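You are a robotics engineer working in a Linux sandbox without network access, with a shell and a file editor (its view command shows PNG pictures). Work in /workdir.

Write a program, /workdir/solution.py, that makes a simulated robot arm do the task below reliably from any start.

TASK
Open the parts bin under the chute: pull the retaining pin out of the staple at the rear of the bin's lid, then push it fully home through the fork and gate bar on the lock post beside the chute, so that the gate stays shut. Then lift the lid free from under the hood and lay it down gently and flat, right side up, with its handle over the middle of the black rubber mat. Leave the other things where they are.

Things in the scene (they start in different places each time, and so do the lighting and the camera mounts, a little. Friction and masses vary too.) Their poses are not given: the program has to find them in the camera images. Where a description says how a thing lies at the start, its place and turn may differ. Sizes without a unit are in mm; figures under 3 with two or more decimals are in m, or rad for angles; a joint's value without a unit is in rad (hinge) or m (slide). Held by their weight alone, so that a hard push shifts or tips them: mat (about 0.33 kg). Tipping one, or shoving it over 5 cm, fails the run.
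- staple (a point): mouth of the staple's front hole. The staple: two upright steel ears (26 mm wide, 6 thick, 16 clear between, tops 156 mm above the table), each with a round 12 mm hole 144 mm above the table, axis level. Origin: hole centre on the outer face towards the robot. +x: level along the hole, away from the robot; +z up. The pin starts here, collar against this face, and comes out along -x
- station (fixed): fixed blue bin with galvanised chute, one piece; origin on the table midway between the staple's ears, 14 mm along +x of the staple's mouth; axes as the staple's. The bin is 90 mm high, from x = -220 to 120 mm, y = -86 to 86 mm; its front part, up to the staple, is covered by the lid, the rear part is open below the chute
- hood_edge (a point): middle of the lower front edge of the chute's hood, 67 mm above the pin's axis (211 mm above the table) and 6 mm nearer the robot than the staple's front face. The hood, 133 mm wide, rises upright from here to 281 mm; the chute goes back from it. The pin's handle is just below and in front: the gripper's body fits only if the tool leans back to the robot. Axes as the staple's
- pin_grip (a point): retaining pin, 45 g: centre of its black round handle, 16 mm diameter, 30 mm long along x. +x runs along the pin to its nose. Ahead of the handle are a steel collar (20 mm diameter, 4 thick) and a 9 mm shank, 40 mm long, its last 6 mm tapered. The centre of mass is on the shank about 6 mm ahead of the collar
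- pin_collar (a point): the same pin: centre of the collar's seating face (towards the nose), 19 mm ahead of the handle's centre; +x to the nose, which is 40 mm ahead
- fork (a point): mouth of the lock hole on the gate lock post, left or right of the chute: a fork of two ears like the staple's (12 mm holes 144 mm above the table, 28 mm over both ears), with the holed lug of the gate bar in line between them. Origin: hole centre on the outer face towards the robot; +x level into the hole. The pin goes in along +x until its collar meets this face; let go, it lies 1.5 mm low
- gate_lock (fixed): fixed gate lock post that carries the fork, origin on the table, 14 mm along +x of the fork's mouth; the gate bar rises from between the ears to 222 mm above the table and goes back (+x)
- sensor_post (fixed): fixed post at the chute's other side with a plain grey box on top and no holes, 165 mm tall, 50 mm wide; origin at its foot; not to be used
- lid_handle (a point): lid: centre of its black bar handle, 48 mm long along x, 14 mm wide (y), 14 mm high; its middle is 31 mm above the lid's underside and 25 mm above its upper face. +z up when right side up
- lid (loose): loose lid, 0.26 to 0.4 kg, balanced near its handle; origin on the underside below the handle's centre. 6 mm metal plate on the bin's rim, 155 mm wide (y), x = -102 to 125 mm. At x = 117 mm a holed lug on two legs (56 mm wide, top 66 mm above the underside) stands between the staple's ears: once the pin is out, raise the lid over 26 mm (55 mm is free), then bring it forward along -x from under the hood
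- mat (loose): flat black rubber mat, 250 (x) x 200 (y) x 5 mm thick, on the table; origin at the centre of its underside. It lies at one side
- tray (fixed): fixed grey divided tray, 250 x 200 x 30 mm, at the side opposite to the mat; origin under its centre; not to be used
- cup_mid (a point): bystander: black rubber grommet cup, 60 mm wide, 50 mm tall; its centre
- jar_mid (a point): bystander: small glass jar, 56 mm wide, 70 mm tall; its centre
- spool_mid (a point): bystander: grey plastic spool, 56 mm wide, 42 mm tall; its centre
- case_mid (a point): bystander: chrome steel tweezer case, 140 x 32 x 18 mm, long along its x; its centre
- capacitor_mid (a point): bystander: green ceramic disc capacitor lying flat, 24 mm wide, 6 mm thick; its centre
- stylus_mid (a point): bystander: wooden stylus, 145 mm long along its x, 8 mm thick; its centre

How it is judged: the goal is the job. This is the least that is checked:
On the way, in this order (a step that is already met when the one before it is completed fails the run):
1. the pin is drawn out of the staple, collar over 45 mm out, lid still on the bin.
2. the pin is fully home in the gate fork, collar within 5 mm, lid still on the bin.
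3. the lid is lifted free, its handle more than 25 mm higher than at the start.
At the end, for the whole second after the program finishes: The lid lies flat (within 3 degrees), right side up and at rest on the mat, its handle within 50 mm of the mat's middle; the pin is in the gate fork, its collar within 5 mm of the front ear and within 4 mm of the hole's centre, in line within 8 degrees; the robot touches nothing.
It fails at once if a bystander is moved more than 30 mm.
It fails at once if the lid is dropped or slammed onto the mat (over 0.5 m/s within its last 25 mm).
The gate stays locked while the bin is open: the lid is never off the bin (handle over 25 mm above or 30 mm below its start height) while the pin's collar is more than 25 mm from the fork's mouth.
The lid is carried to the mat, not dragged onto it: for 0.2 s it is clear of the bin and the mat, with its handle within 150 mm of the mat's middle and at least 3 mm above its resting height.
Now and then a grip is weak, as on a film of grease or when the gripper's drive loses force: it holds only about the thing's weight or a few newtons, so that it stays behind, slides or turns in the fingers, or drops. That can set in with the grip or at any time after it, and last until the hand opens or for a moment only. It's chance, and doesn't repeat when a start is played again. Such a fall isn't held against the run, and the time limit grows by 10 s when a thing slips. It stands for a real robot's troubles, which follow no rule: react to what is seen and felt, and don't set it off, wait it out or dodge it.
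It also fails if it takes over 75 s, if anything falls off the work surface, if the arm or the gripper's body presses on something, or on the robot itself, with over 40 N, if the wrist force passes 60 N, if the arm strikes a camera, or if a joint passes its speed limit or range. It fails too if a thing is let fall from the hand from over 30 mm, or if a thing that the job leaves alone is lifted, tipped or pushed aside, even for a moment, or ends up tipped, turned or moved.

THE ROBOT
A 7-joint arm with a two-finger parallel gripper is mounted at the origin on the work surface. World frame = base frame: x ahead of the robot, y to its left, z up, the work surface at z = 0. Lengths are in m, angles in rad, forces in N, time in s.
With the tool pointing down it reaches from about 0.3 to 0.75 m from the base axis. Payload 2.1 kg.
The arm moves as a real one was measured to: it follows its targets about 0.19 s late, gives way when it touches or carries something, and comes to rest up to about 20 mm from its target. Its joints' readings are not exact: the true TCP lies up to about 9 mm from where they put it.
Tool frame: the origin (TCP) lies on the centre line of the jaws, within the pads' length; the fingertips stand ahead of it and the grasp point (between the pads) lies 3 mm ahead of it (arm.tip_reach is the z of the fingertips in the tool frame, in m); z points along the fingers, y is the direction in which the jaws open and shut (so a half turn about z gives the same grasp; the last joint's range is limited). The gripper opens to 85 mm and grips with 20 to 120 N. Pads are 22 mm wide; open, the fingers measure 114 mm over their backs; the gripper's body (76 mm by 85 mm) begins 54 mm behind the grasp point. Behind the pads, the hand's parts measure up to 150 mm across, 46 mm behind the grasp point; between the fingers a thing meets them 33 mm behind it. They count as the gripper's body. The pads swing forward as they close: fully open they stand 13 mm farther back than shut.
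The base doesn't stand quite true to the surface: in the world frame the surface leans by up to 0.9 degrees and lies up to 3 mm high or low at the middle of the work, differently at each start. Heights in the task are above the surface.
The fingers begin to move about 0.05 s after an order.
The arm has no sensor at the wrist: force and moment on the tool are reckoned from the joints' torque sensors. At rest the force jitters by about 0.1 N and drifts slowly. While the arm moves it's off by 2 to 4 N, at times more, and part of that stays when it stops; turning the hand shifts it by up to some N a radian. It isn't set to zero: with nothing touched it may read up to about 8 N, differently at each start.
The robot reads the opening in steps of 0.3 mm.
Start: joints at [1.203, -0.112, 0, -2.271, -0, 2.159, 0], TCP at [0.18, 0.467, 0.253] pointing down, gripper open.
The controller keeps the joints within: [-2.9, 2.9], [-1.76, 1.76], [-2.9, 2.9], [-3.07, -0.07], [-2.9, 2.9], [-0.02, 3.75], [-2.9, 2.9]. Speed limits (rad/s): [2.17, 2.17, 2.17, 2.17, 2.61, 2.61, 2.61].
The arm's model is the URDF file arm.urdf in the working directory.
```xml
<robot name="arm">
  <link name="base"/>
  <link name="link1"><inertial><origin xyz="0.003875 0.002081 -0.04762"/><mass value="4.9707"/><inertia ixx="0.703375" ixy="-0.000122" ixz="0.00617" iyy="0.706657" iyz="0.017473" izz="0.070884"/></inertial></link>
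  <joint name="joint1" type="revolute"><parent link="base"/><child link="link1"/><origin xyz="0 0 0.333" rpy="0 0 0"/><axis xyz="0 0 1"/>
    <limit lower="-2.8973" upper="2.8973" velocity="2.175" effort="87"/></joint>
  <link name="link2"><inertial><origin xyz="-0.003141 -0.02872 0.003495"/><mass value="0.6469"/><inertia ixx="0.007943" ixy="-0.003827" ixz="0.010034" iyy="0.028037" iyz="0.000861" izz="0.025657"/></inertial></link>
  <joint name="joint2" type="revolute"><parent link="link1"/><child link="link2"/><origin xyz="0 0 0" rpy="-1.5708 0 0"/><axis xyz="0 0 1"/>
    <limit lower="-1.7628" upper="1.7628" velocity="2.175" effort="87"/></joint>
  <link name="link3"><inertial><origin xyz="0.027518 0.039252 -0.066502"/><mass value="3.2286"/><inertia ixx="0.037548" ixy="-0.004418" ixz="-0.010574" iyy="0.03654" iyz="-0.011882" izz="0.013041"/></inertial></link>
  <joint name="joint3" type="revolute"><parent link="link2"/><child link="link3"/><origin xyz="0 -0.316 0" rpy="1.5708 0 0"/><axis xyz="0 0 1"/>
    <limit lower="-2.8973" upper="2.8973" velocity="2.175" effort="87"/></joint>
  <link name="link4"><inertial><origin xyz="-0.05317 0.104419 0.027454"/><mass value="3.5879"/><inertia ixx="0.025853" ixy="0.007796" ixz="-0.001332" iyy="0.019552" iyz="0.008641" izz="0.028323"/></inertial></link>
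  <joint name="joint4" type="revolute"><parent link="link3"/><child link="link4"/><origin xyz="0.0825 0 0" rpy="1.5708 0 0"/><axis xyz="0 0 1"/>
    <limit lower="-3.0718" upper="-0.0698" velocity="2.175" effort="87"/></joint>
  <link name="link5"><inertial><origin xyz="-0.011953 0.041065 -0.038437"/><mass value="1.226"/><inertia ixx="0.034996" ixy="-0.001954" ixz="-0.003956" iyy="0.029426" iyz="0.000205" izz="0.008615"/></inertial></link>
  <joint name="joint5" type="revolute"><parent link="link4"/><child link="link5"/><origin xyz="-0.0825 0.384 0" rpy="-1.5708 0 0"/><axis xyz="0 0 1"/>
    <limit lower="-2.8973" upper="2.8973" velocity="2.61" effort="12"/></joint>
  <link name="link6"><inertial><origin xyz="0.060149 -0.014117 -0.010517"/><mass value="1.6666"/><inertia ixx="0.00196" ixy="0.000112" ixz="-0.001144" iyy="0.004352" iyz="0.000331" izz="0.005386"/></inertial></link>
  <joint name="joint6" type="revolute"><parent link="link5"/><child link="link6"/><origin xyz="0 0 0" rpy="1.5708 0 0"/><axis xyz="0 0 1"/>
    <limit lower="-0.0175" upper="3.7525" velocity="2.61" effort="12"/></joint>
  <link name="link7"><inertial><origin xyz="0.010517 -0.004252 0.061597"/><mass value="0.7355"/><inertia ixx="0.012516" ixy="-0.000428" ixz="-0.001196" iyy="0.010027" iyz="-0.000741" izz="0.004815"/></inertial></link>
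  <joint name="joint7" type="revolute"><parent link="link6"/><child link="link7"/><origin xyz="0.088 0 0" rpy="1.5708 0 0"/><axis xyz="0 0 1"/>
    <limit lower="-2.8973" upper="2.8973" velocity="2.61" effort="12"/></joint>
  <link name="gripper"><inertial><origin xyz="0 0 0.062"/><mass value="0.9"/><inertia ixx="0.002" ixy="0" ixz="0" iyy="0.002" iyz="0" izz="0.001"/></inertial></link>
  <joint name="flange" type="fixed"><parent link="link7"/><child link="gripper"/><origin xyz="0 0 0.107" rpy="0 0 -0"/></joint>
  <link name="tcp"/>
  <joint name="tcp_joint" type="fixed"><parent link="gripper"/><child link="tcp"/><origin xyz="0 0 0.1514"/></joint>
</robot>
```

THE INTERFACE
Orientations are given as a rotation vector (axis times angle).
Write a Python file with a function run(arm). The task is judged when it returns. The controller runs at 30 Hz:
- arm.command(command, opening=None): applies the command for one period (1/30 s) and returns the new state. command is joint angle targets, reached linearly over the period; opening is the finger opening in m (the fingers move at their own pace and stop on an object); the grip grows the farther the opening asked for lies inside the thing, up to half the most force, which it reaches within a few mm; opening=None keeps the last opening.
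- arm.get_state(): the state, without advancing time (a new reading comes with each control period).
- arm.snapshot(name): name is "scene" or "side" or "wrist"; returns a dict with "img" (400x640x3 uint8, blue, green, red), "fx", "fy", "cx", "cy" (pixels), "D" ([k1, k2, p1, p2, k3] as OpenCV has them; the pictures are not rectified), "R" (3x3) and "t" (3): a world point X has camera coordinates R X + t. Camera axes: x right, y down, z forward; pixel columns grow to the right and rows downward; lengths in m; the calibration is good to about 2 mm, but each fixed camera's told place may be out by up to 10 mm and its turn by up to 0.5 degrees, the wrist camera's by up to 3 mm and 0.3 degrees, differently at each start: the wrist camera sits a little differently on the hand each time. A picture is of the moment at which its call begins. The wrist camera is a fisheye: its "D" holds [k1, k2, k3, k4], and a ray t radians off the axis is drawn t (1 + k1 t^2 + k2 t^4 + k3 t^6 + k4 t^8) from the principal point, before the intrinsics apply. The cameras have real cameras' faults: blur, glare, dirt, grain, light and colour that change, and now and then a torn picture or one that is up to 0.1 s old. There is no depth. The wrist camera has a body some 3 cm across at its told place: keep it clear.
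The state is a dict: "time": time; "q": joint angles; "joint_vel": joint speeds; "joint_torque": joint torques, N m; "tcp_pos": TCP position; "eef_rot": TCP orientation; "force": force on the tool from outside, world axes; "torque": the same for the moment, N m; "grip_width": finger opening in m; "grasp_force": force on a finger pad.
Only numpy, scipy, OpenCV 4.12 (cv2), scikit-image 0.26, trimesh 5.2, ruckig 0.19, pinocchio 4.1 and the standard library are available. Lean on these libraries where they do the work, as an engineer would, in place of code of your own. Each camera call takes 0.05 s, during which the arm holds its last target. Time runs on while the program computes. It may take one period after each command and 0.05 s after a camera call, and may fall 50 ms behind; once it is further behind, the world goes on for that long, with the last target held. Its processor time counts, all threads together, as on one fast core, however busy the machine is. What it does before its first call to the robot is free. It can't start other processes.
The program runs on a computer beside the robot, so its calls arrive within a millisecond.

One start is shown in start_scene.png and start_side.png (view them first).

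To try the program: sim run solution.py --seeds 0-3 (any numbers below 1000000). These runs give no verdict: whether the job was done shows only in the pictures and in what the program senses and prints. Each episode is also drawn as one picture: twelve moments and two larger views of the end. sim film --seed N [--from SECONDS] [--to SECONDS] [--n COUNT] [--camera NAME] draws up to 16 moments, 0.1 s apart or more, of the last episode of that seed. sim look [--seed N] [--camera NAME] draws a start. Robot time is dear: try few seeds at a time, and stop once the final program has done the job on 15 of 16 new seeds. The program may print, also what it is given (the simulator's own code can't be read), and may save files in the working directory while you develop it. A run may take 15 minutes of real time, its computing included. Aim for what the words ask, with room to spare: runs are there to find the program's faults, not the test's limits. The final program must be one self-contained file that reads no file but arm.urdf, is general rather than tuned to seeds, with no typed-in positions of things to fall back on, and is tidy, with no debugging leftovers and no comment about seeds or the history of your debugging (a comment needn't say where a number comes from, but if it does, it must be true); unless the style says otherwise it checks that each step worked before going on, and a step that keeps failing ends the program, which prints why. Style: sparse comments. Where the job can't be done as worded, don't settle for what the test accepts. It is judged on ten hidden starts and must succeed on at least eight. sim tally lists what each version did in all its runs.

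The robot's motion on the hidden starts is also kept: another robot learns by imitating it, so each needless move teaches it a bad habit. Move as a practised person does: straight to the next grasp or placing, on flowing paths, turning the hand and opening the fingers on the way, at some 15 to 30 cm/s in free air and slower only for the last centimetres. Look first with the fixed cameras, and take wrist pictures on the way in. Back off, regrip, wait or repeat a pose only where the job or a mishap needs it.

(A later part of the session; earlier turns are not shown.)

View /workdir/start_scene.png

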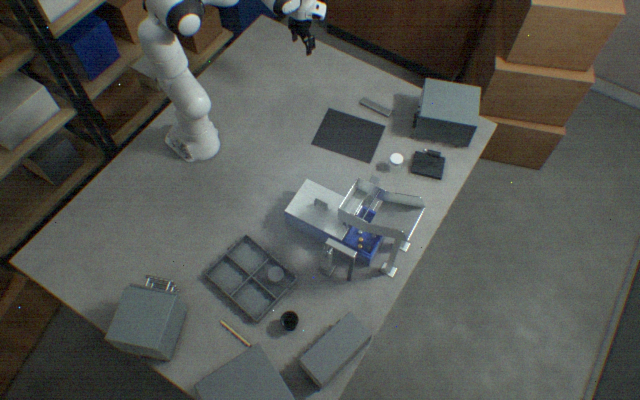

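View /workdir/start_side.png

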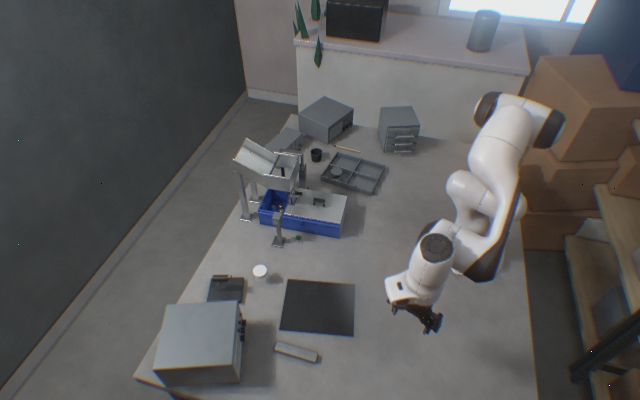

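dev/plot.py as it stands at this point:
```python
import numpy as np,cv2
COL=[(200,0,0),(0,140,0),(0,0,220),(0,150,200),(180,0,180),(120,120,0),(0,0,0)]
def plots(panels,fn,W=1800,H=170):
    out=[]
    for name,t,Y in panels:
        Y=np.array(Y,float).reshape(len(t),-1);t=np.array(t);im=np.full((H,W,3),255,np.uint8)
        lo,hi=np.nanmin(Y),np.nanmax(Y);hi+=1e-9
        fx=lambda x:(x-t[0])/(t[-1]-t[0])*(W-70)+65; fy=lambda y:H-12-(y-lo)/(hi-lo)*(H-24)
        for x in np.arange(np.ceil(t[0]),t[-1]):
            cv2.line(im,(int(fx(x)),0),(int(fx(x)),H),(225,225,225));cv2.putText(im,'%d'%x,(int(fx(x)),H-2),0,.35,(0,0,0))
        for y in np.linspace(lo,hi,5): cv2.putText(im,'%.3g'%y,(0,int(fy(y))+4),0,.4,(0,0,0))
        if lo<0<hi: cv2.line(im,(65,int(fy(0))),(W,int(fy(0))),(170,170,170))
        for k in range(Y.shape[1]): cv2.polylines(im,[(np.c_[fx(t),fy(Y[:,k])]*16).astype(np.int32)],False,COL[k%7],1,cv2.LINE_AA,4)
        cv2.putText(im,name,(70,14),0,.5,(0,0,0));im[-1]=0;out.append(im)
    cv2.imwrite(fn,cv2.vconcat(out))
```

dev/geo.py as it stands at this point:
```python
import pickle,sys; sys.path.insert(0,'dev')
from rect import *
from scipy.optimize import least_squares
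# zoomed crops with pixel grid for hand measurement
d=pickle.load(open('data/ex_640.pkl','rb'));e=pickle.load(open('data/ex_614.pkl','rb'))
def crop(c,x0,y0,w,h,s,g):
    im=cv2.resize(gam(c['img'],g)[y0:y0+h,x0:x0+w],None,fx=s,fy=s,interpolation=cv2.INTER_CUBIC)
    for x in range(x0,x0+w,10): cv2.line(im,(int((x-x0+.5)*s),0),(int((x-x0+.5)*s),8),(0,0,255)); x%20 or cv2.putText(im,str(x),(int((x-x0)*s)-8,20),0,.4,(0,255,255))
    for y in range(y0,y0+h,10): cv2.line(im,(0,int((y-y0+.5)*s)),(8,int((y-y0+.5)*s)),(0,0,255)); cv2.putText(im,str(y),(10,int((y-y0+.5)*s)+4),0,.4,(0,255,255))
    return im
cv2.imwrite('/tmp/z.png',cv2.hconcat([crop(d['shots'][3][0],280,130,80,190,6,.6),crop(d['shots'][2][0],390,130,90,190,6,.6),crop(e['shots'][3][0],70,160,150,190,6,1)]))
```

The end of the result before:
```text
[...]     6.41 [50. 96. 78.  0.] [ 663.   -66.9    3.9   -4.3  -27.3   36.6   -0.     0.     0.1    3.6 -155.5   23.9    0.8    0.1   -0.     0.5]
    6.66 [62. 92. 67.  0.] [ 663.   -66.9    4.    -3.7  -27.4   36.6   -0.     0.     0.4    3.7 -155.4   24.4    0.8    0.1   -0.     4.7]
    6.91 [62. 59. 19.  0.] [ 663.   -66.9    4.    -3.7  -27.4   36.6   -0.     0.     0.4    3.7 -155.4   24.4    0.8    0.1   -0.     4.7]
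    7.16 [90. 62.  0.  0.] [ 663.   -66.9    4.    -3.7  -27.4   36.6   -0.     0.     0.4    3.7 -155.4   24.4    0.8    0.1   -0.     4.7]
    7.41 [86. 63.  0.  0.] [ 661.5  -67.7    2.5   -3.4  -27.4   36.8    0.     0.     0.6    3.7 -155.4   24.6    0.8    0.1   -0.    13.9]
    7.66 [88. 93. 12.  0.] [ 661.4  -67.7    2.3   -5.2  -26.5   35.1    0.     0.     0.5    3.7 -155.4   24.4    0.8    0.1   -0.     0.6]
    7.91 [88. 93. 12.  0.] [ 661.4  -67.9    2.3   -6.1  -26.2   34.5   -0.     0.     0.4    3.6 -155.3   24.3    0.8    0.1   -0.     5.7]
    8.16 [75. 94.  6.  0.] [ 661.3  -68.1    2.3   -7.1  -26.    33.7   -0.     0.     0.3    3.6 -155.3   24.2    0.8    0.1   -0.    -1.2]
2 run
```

```bash
cd /workdir; cat > dev/pl.py <<'E'
import pickle,sys;sys.path.insert(0,'dev')
from plot import *;import pinocchio as pin
m=pin.buildModelFromUrdf('arm.urdf');da=m.createData()
def fk(q): pin.framesForwardKinematics(m,da,q);return da.oMf[m.getFrameId('tcp')].translation.copy()
L=pickle.load(open(f'data/run_{sys.argv[1]}.pkl','rb'))['log']
if len(sys.argv)>2: L=[l for l in L if float(sys.argv[2])<l['time']<float(sys.argv[3])]
g=lambda k:np.array([l[k] for l in L]);t=g('time');p=g('tcp_pos')
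plots([('q',t,g('q')),('v',t,g('joint_vel')),('pos',t,p-p[-1]),('speed',t,np.linalg.norm(np.gradient(p,t,axis=0),axis=1)),('err mm',t,((p-np.array([fk(q) for q in g('qd')]))*1e3).clip(-8,8)),('F',t,g('force')),('width mm, grip N',t,np.c_[g('grip_width')*1e3,g('grasp_force')])],'/tmp/p.png')
E
cat > dev/sheet.py <<'E'
import pickle,sys,cv2,numpy as np
S=[c for c in pickle.load(open(f'data/run_{sys.argv[1]}.pkl','rb'))['shots'] if c['name']=='wrist' and float(sys.argv[2])<=c['state']['time']<=float(sys.argv[3])]
S=[S[i] for i in np.unique(np.linspace(0,len(S)-1,12).round().astype(int))];T=[]
z=len(sys.argv)>4
for c in S:
    im=(255*(c['img']/255.)**.65).astype(np.uint8)
    im=cv2.resize(im[200:320,260:380],None,fx=4,fy=4,interpolation=cv2.INTER_CUBIC) if z else im
    cv2.putText(im,'%.2f'%c['state']['time'],(5,20),0,.7,(0,0,255),2);T.append(im)
n=4 if z else 3
T+=[T[0]*0]*(-len(T)%n)
cv2.imwrite('/tmp/s%s.png'%('z' if z else ''),cv2.vconcat([cv2.hconcat(T[i:i+n]) for i in range(0,len(T),n)]))
E
python dev/pl.py 2; python dev/sheet.py 3 1 10
```

View /tmp/p.png

View /tmp/s.png

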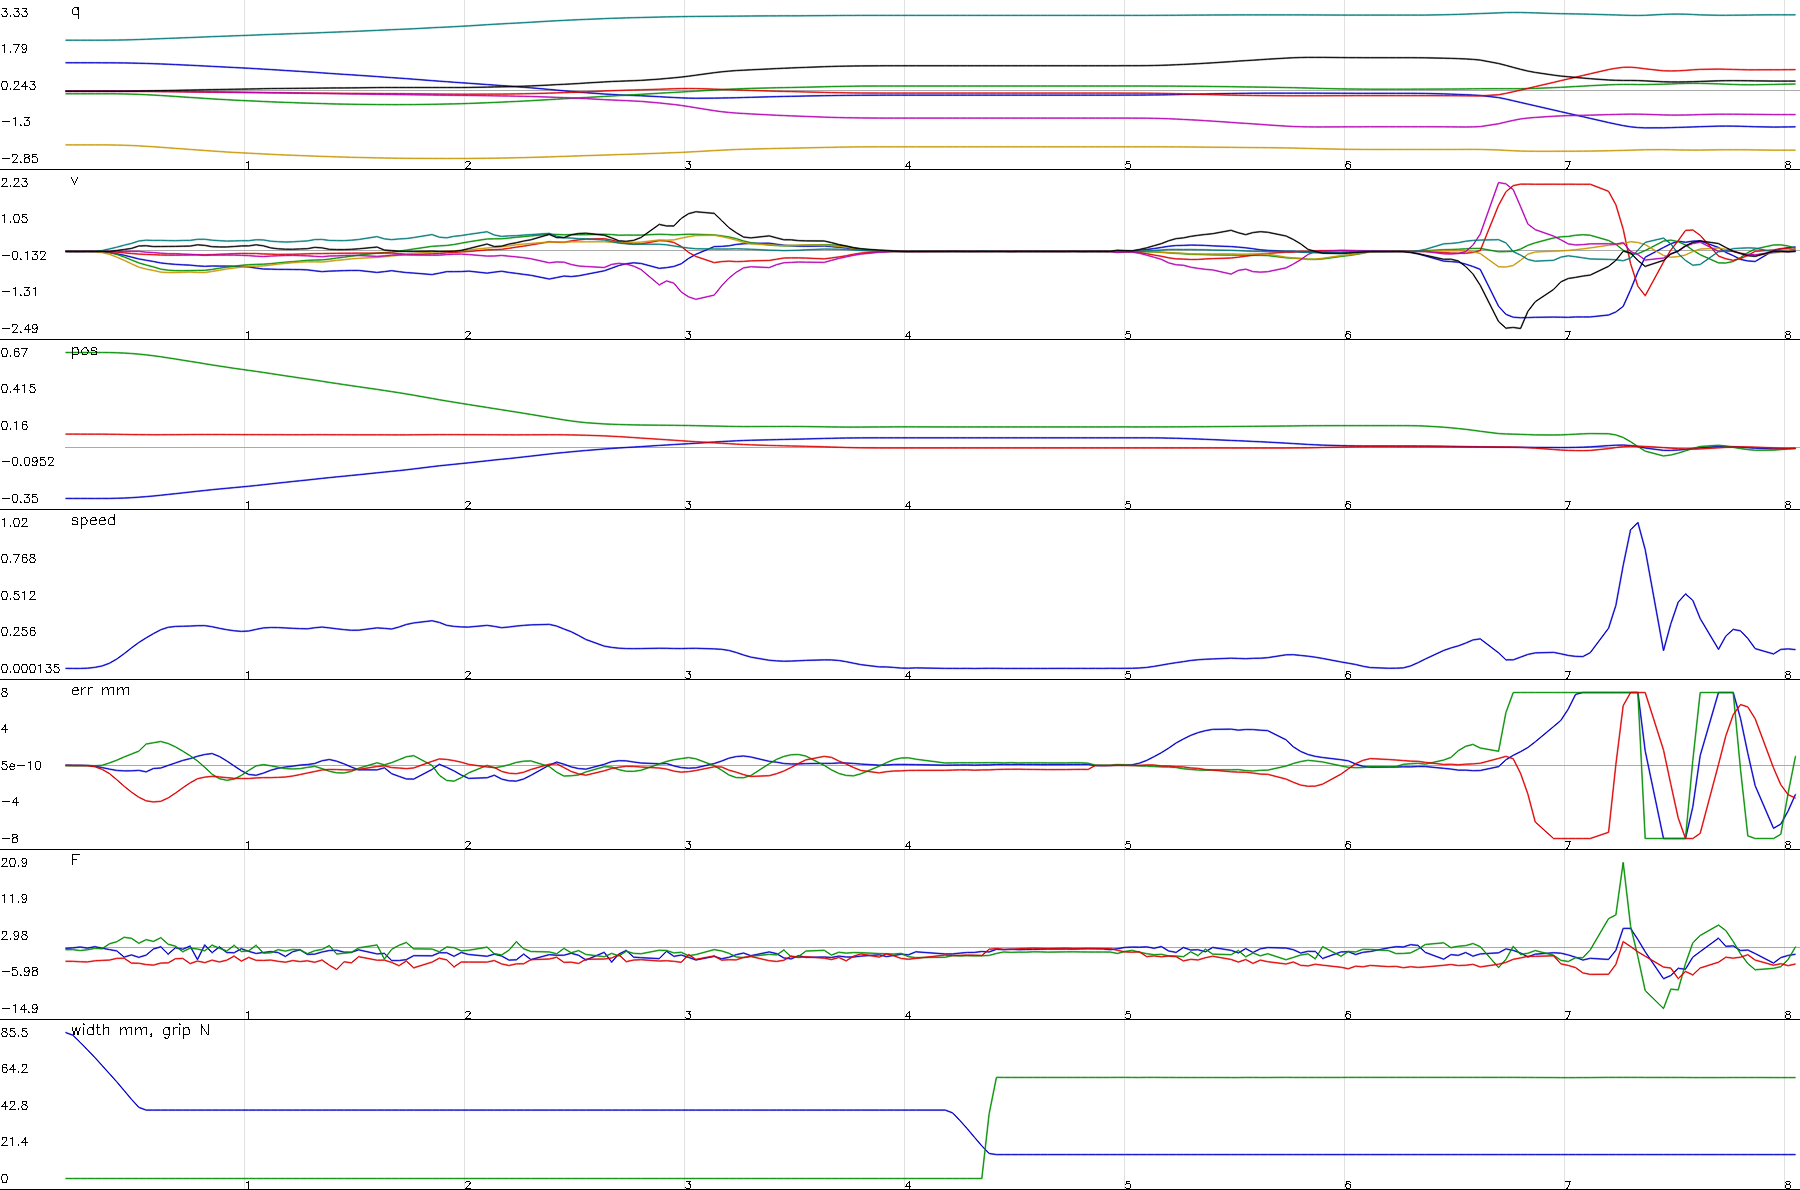

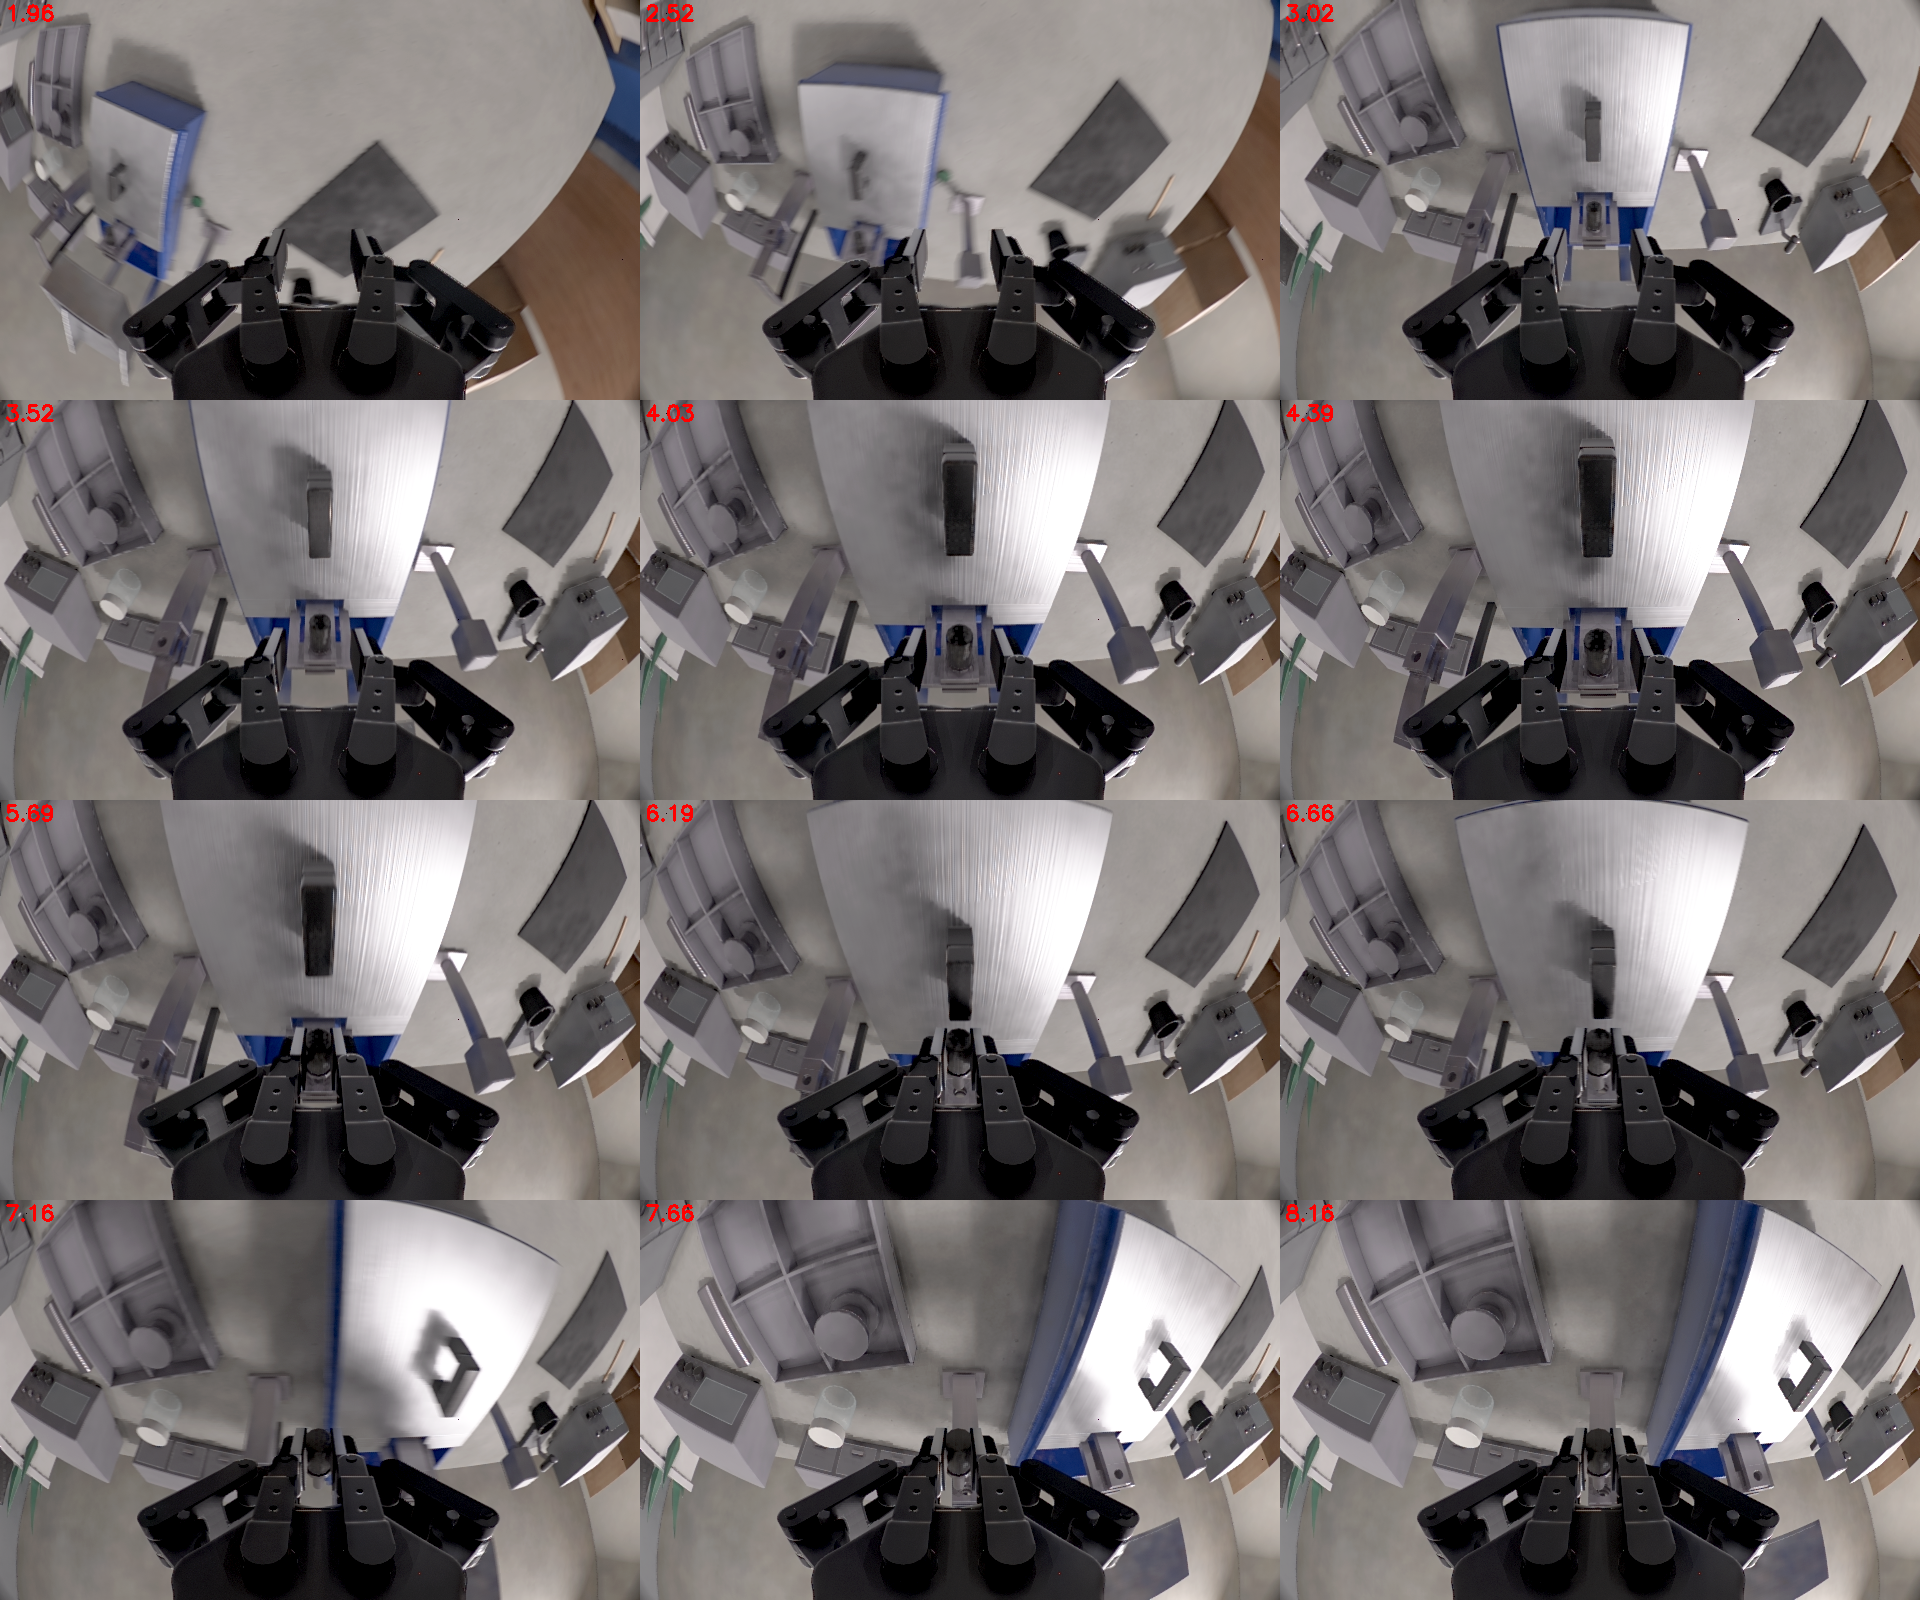

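```bash
cd /workdir; python dev/sheet.py 2 4.0 10 z; cp /tmp/sz.png /tmp/sz2.png;  python dev/sheet.py 3 4.3 10 z
cat > dev/replay.py <<'E'
import pickle,time,sys
exec(open('solution.py').read());exec(open('dev/vis.py').read())
np.set_printoptions(precision=1,suppress=True,linewidth=200)
S=pickle.load(open(f'data/run_{sys.argv[1]}.pkl','rb'))['shots']
st,_=find_station(S[:2]);tr=Tracker(st);T=[];show=[float(a) for a in sys.argv[2:]]
for c in S[2:]:
    if c['opening']<.03: tr.parts.discard(PIN)
    f=tr.update(c);t=c['state']['time']
    if show and t>=show[0]: show.pop(0);T.append(overlay(tr,c)[100:700,200:1150]);print(t,f,tr.dbg[0]*1e3)
cv2.imwrite('/tmp/z.png',cv2.vconcat([cv2.hconcat(T[i:i+2]) for i in range(0,len(T),2)]))
E
python dev/replay.py 3 3 4.2 7.5 8.1
```

View /tmp/sz.png

View /tmp/z.png

```text
3.025 [0.7 0.9 0.  0.8] [662.5 -66.9   5.7  -1.5 -20.6  36.9  -0.    0.   -0.8   0.    0.    0.    0.1   0.1  -0.   16. ]
4.275 [1.  0.8 0.8 0.9] [ 664.1  -67.3    4.    -4.5  -26.6   37.3   -0.     0.1   -0.3    3.4 -155.9   26.1    0.6    0.2   -0.     0. ]
7.6583 [0.9 0.9 0.1 0. ] [ 661.4  -67.7    2.3   -5.2  -26.5   35.1    0.     0.     0.5    3.7 -155.4   24.4    0.8    0.1   -0.     0.6]
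8.1583 [0.8 0.9 0.1 0. ] [ 661.3  -68.1    2.3   -7.1  -26.    33.7   -0.     0.     0.3    3.6 -155.3   24.2    0.8    0.1   -0.    -1.2]
```

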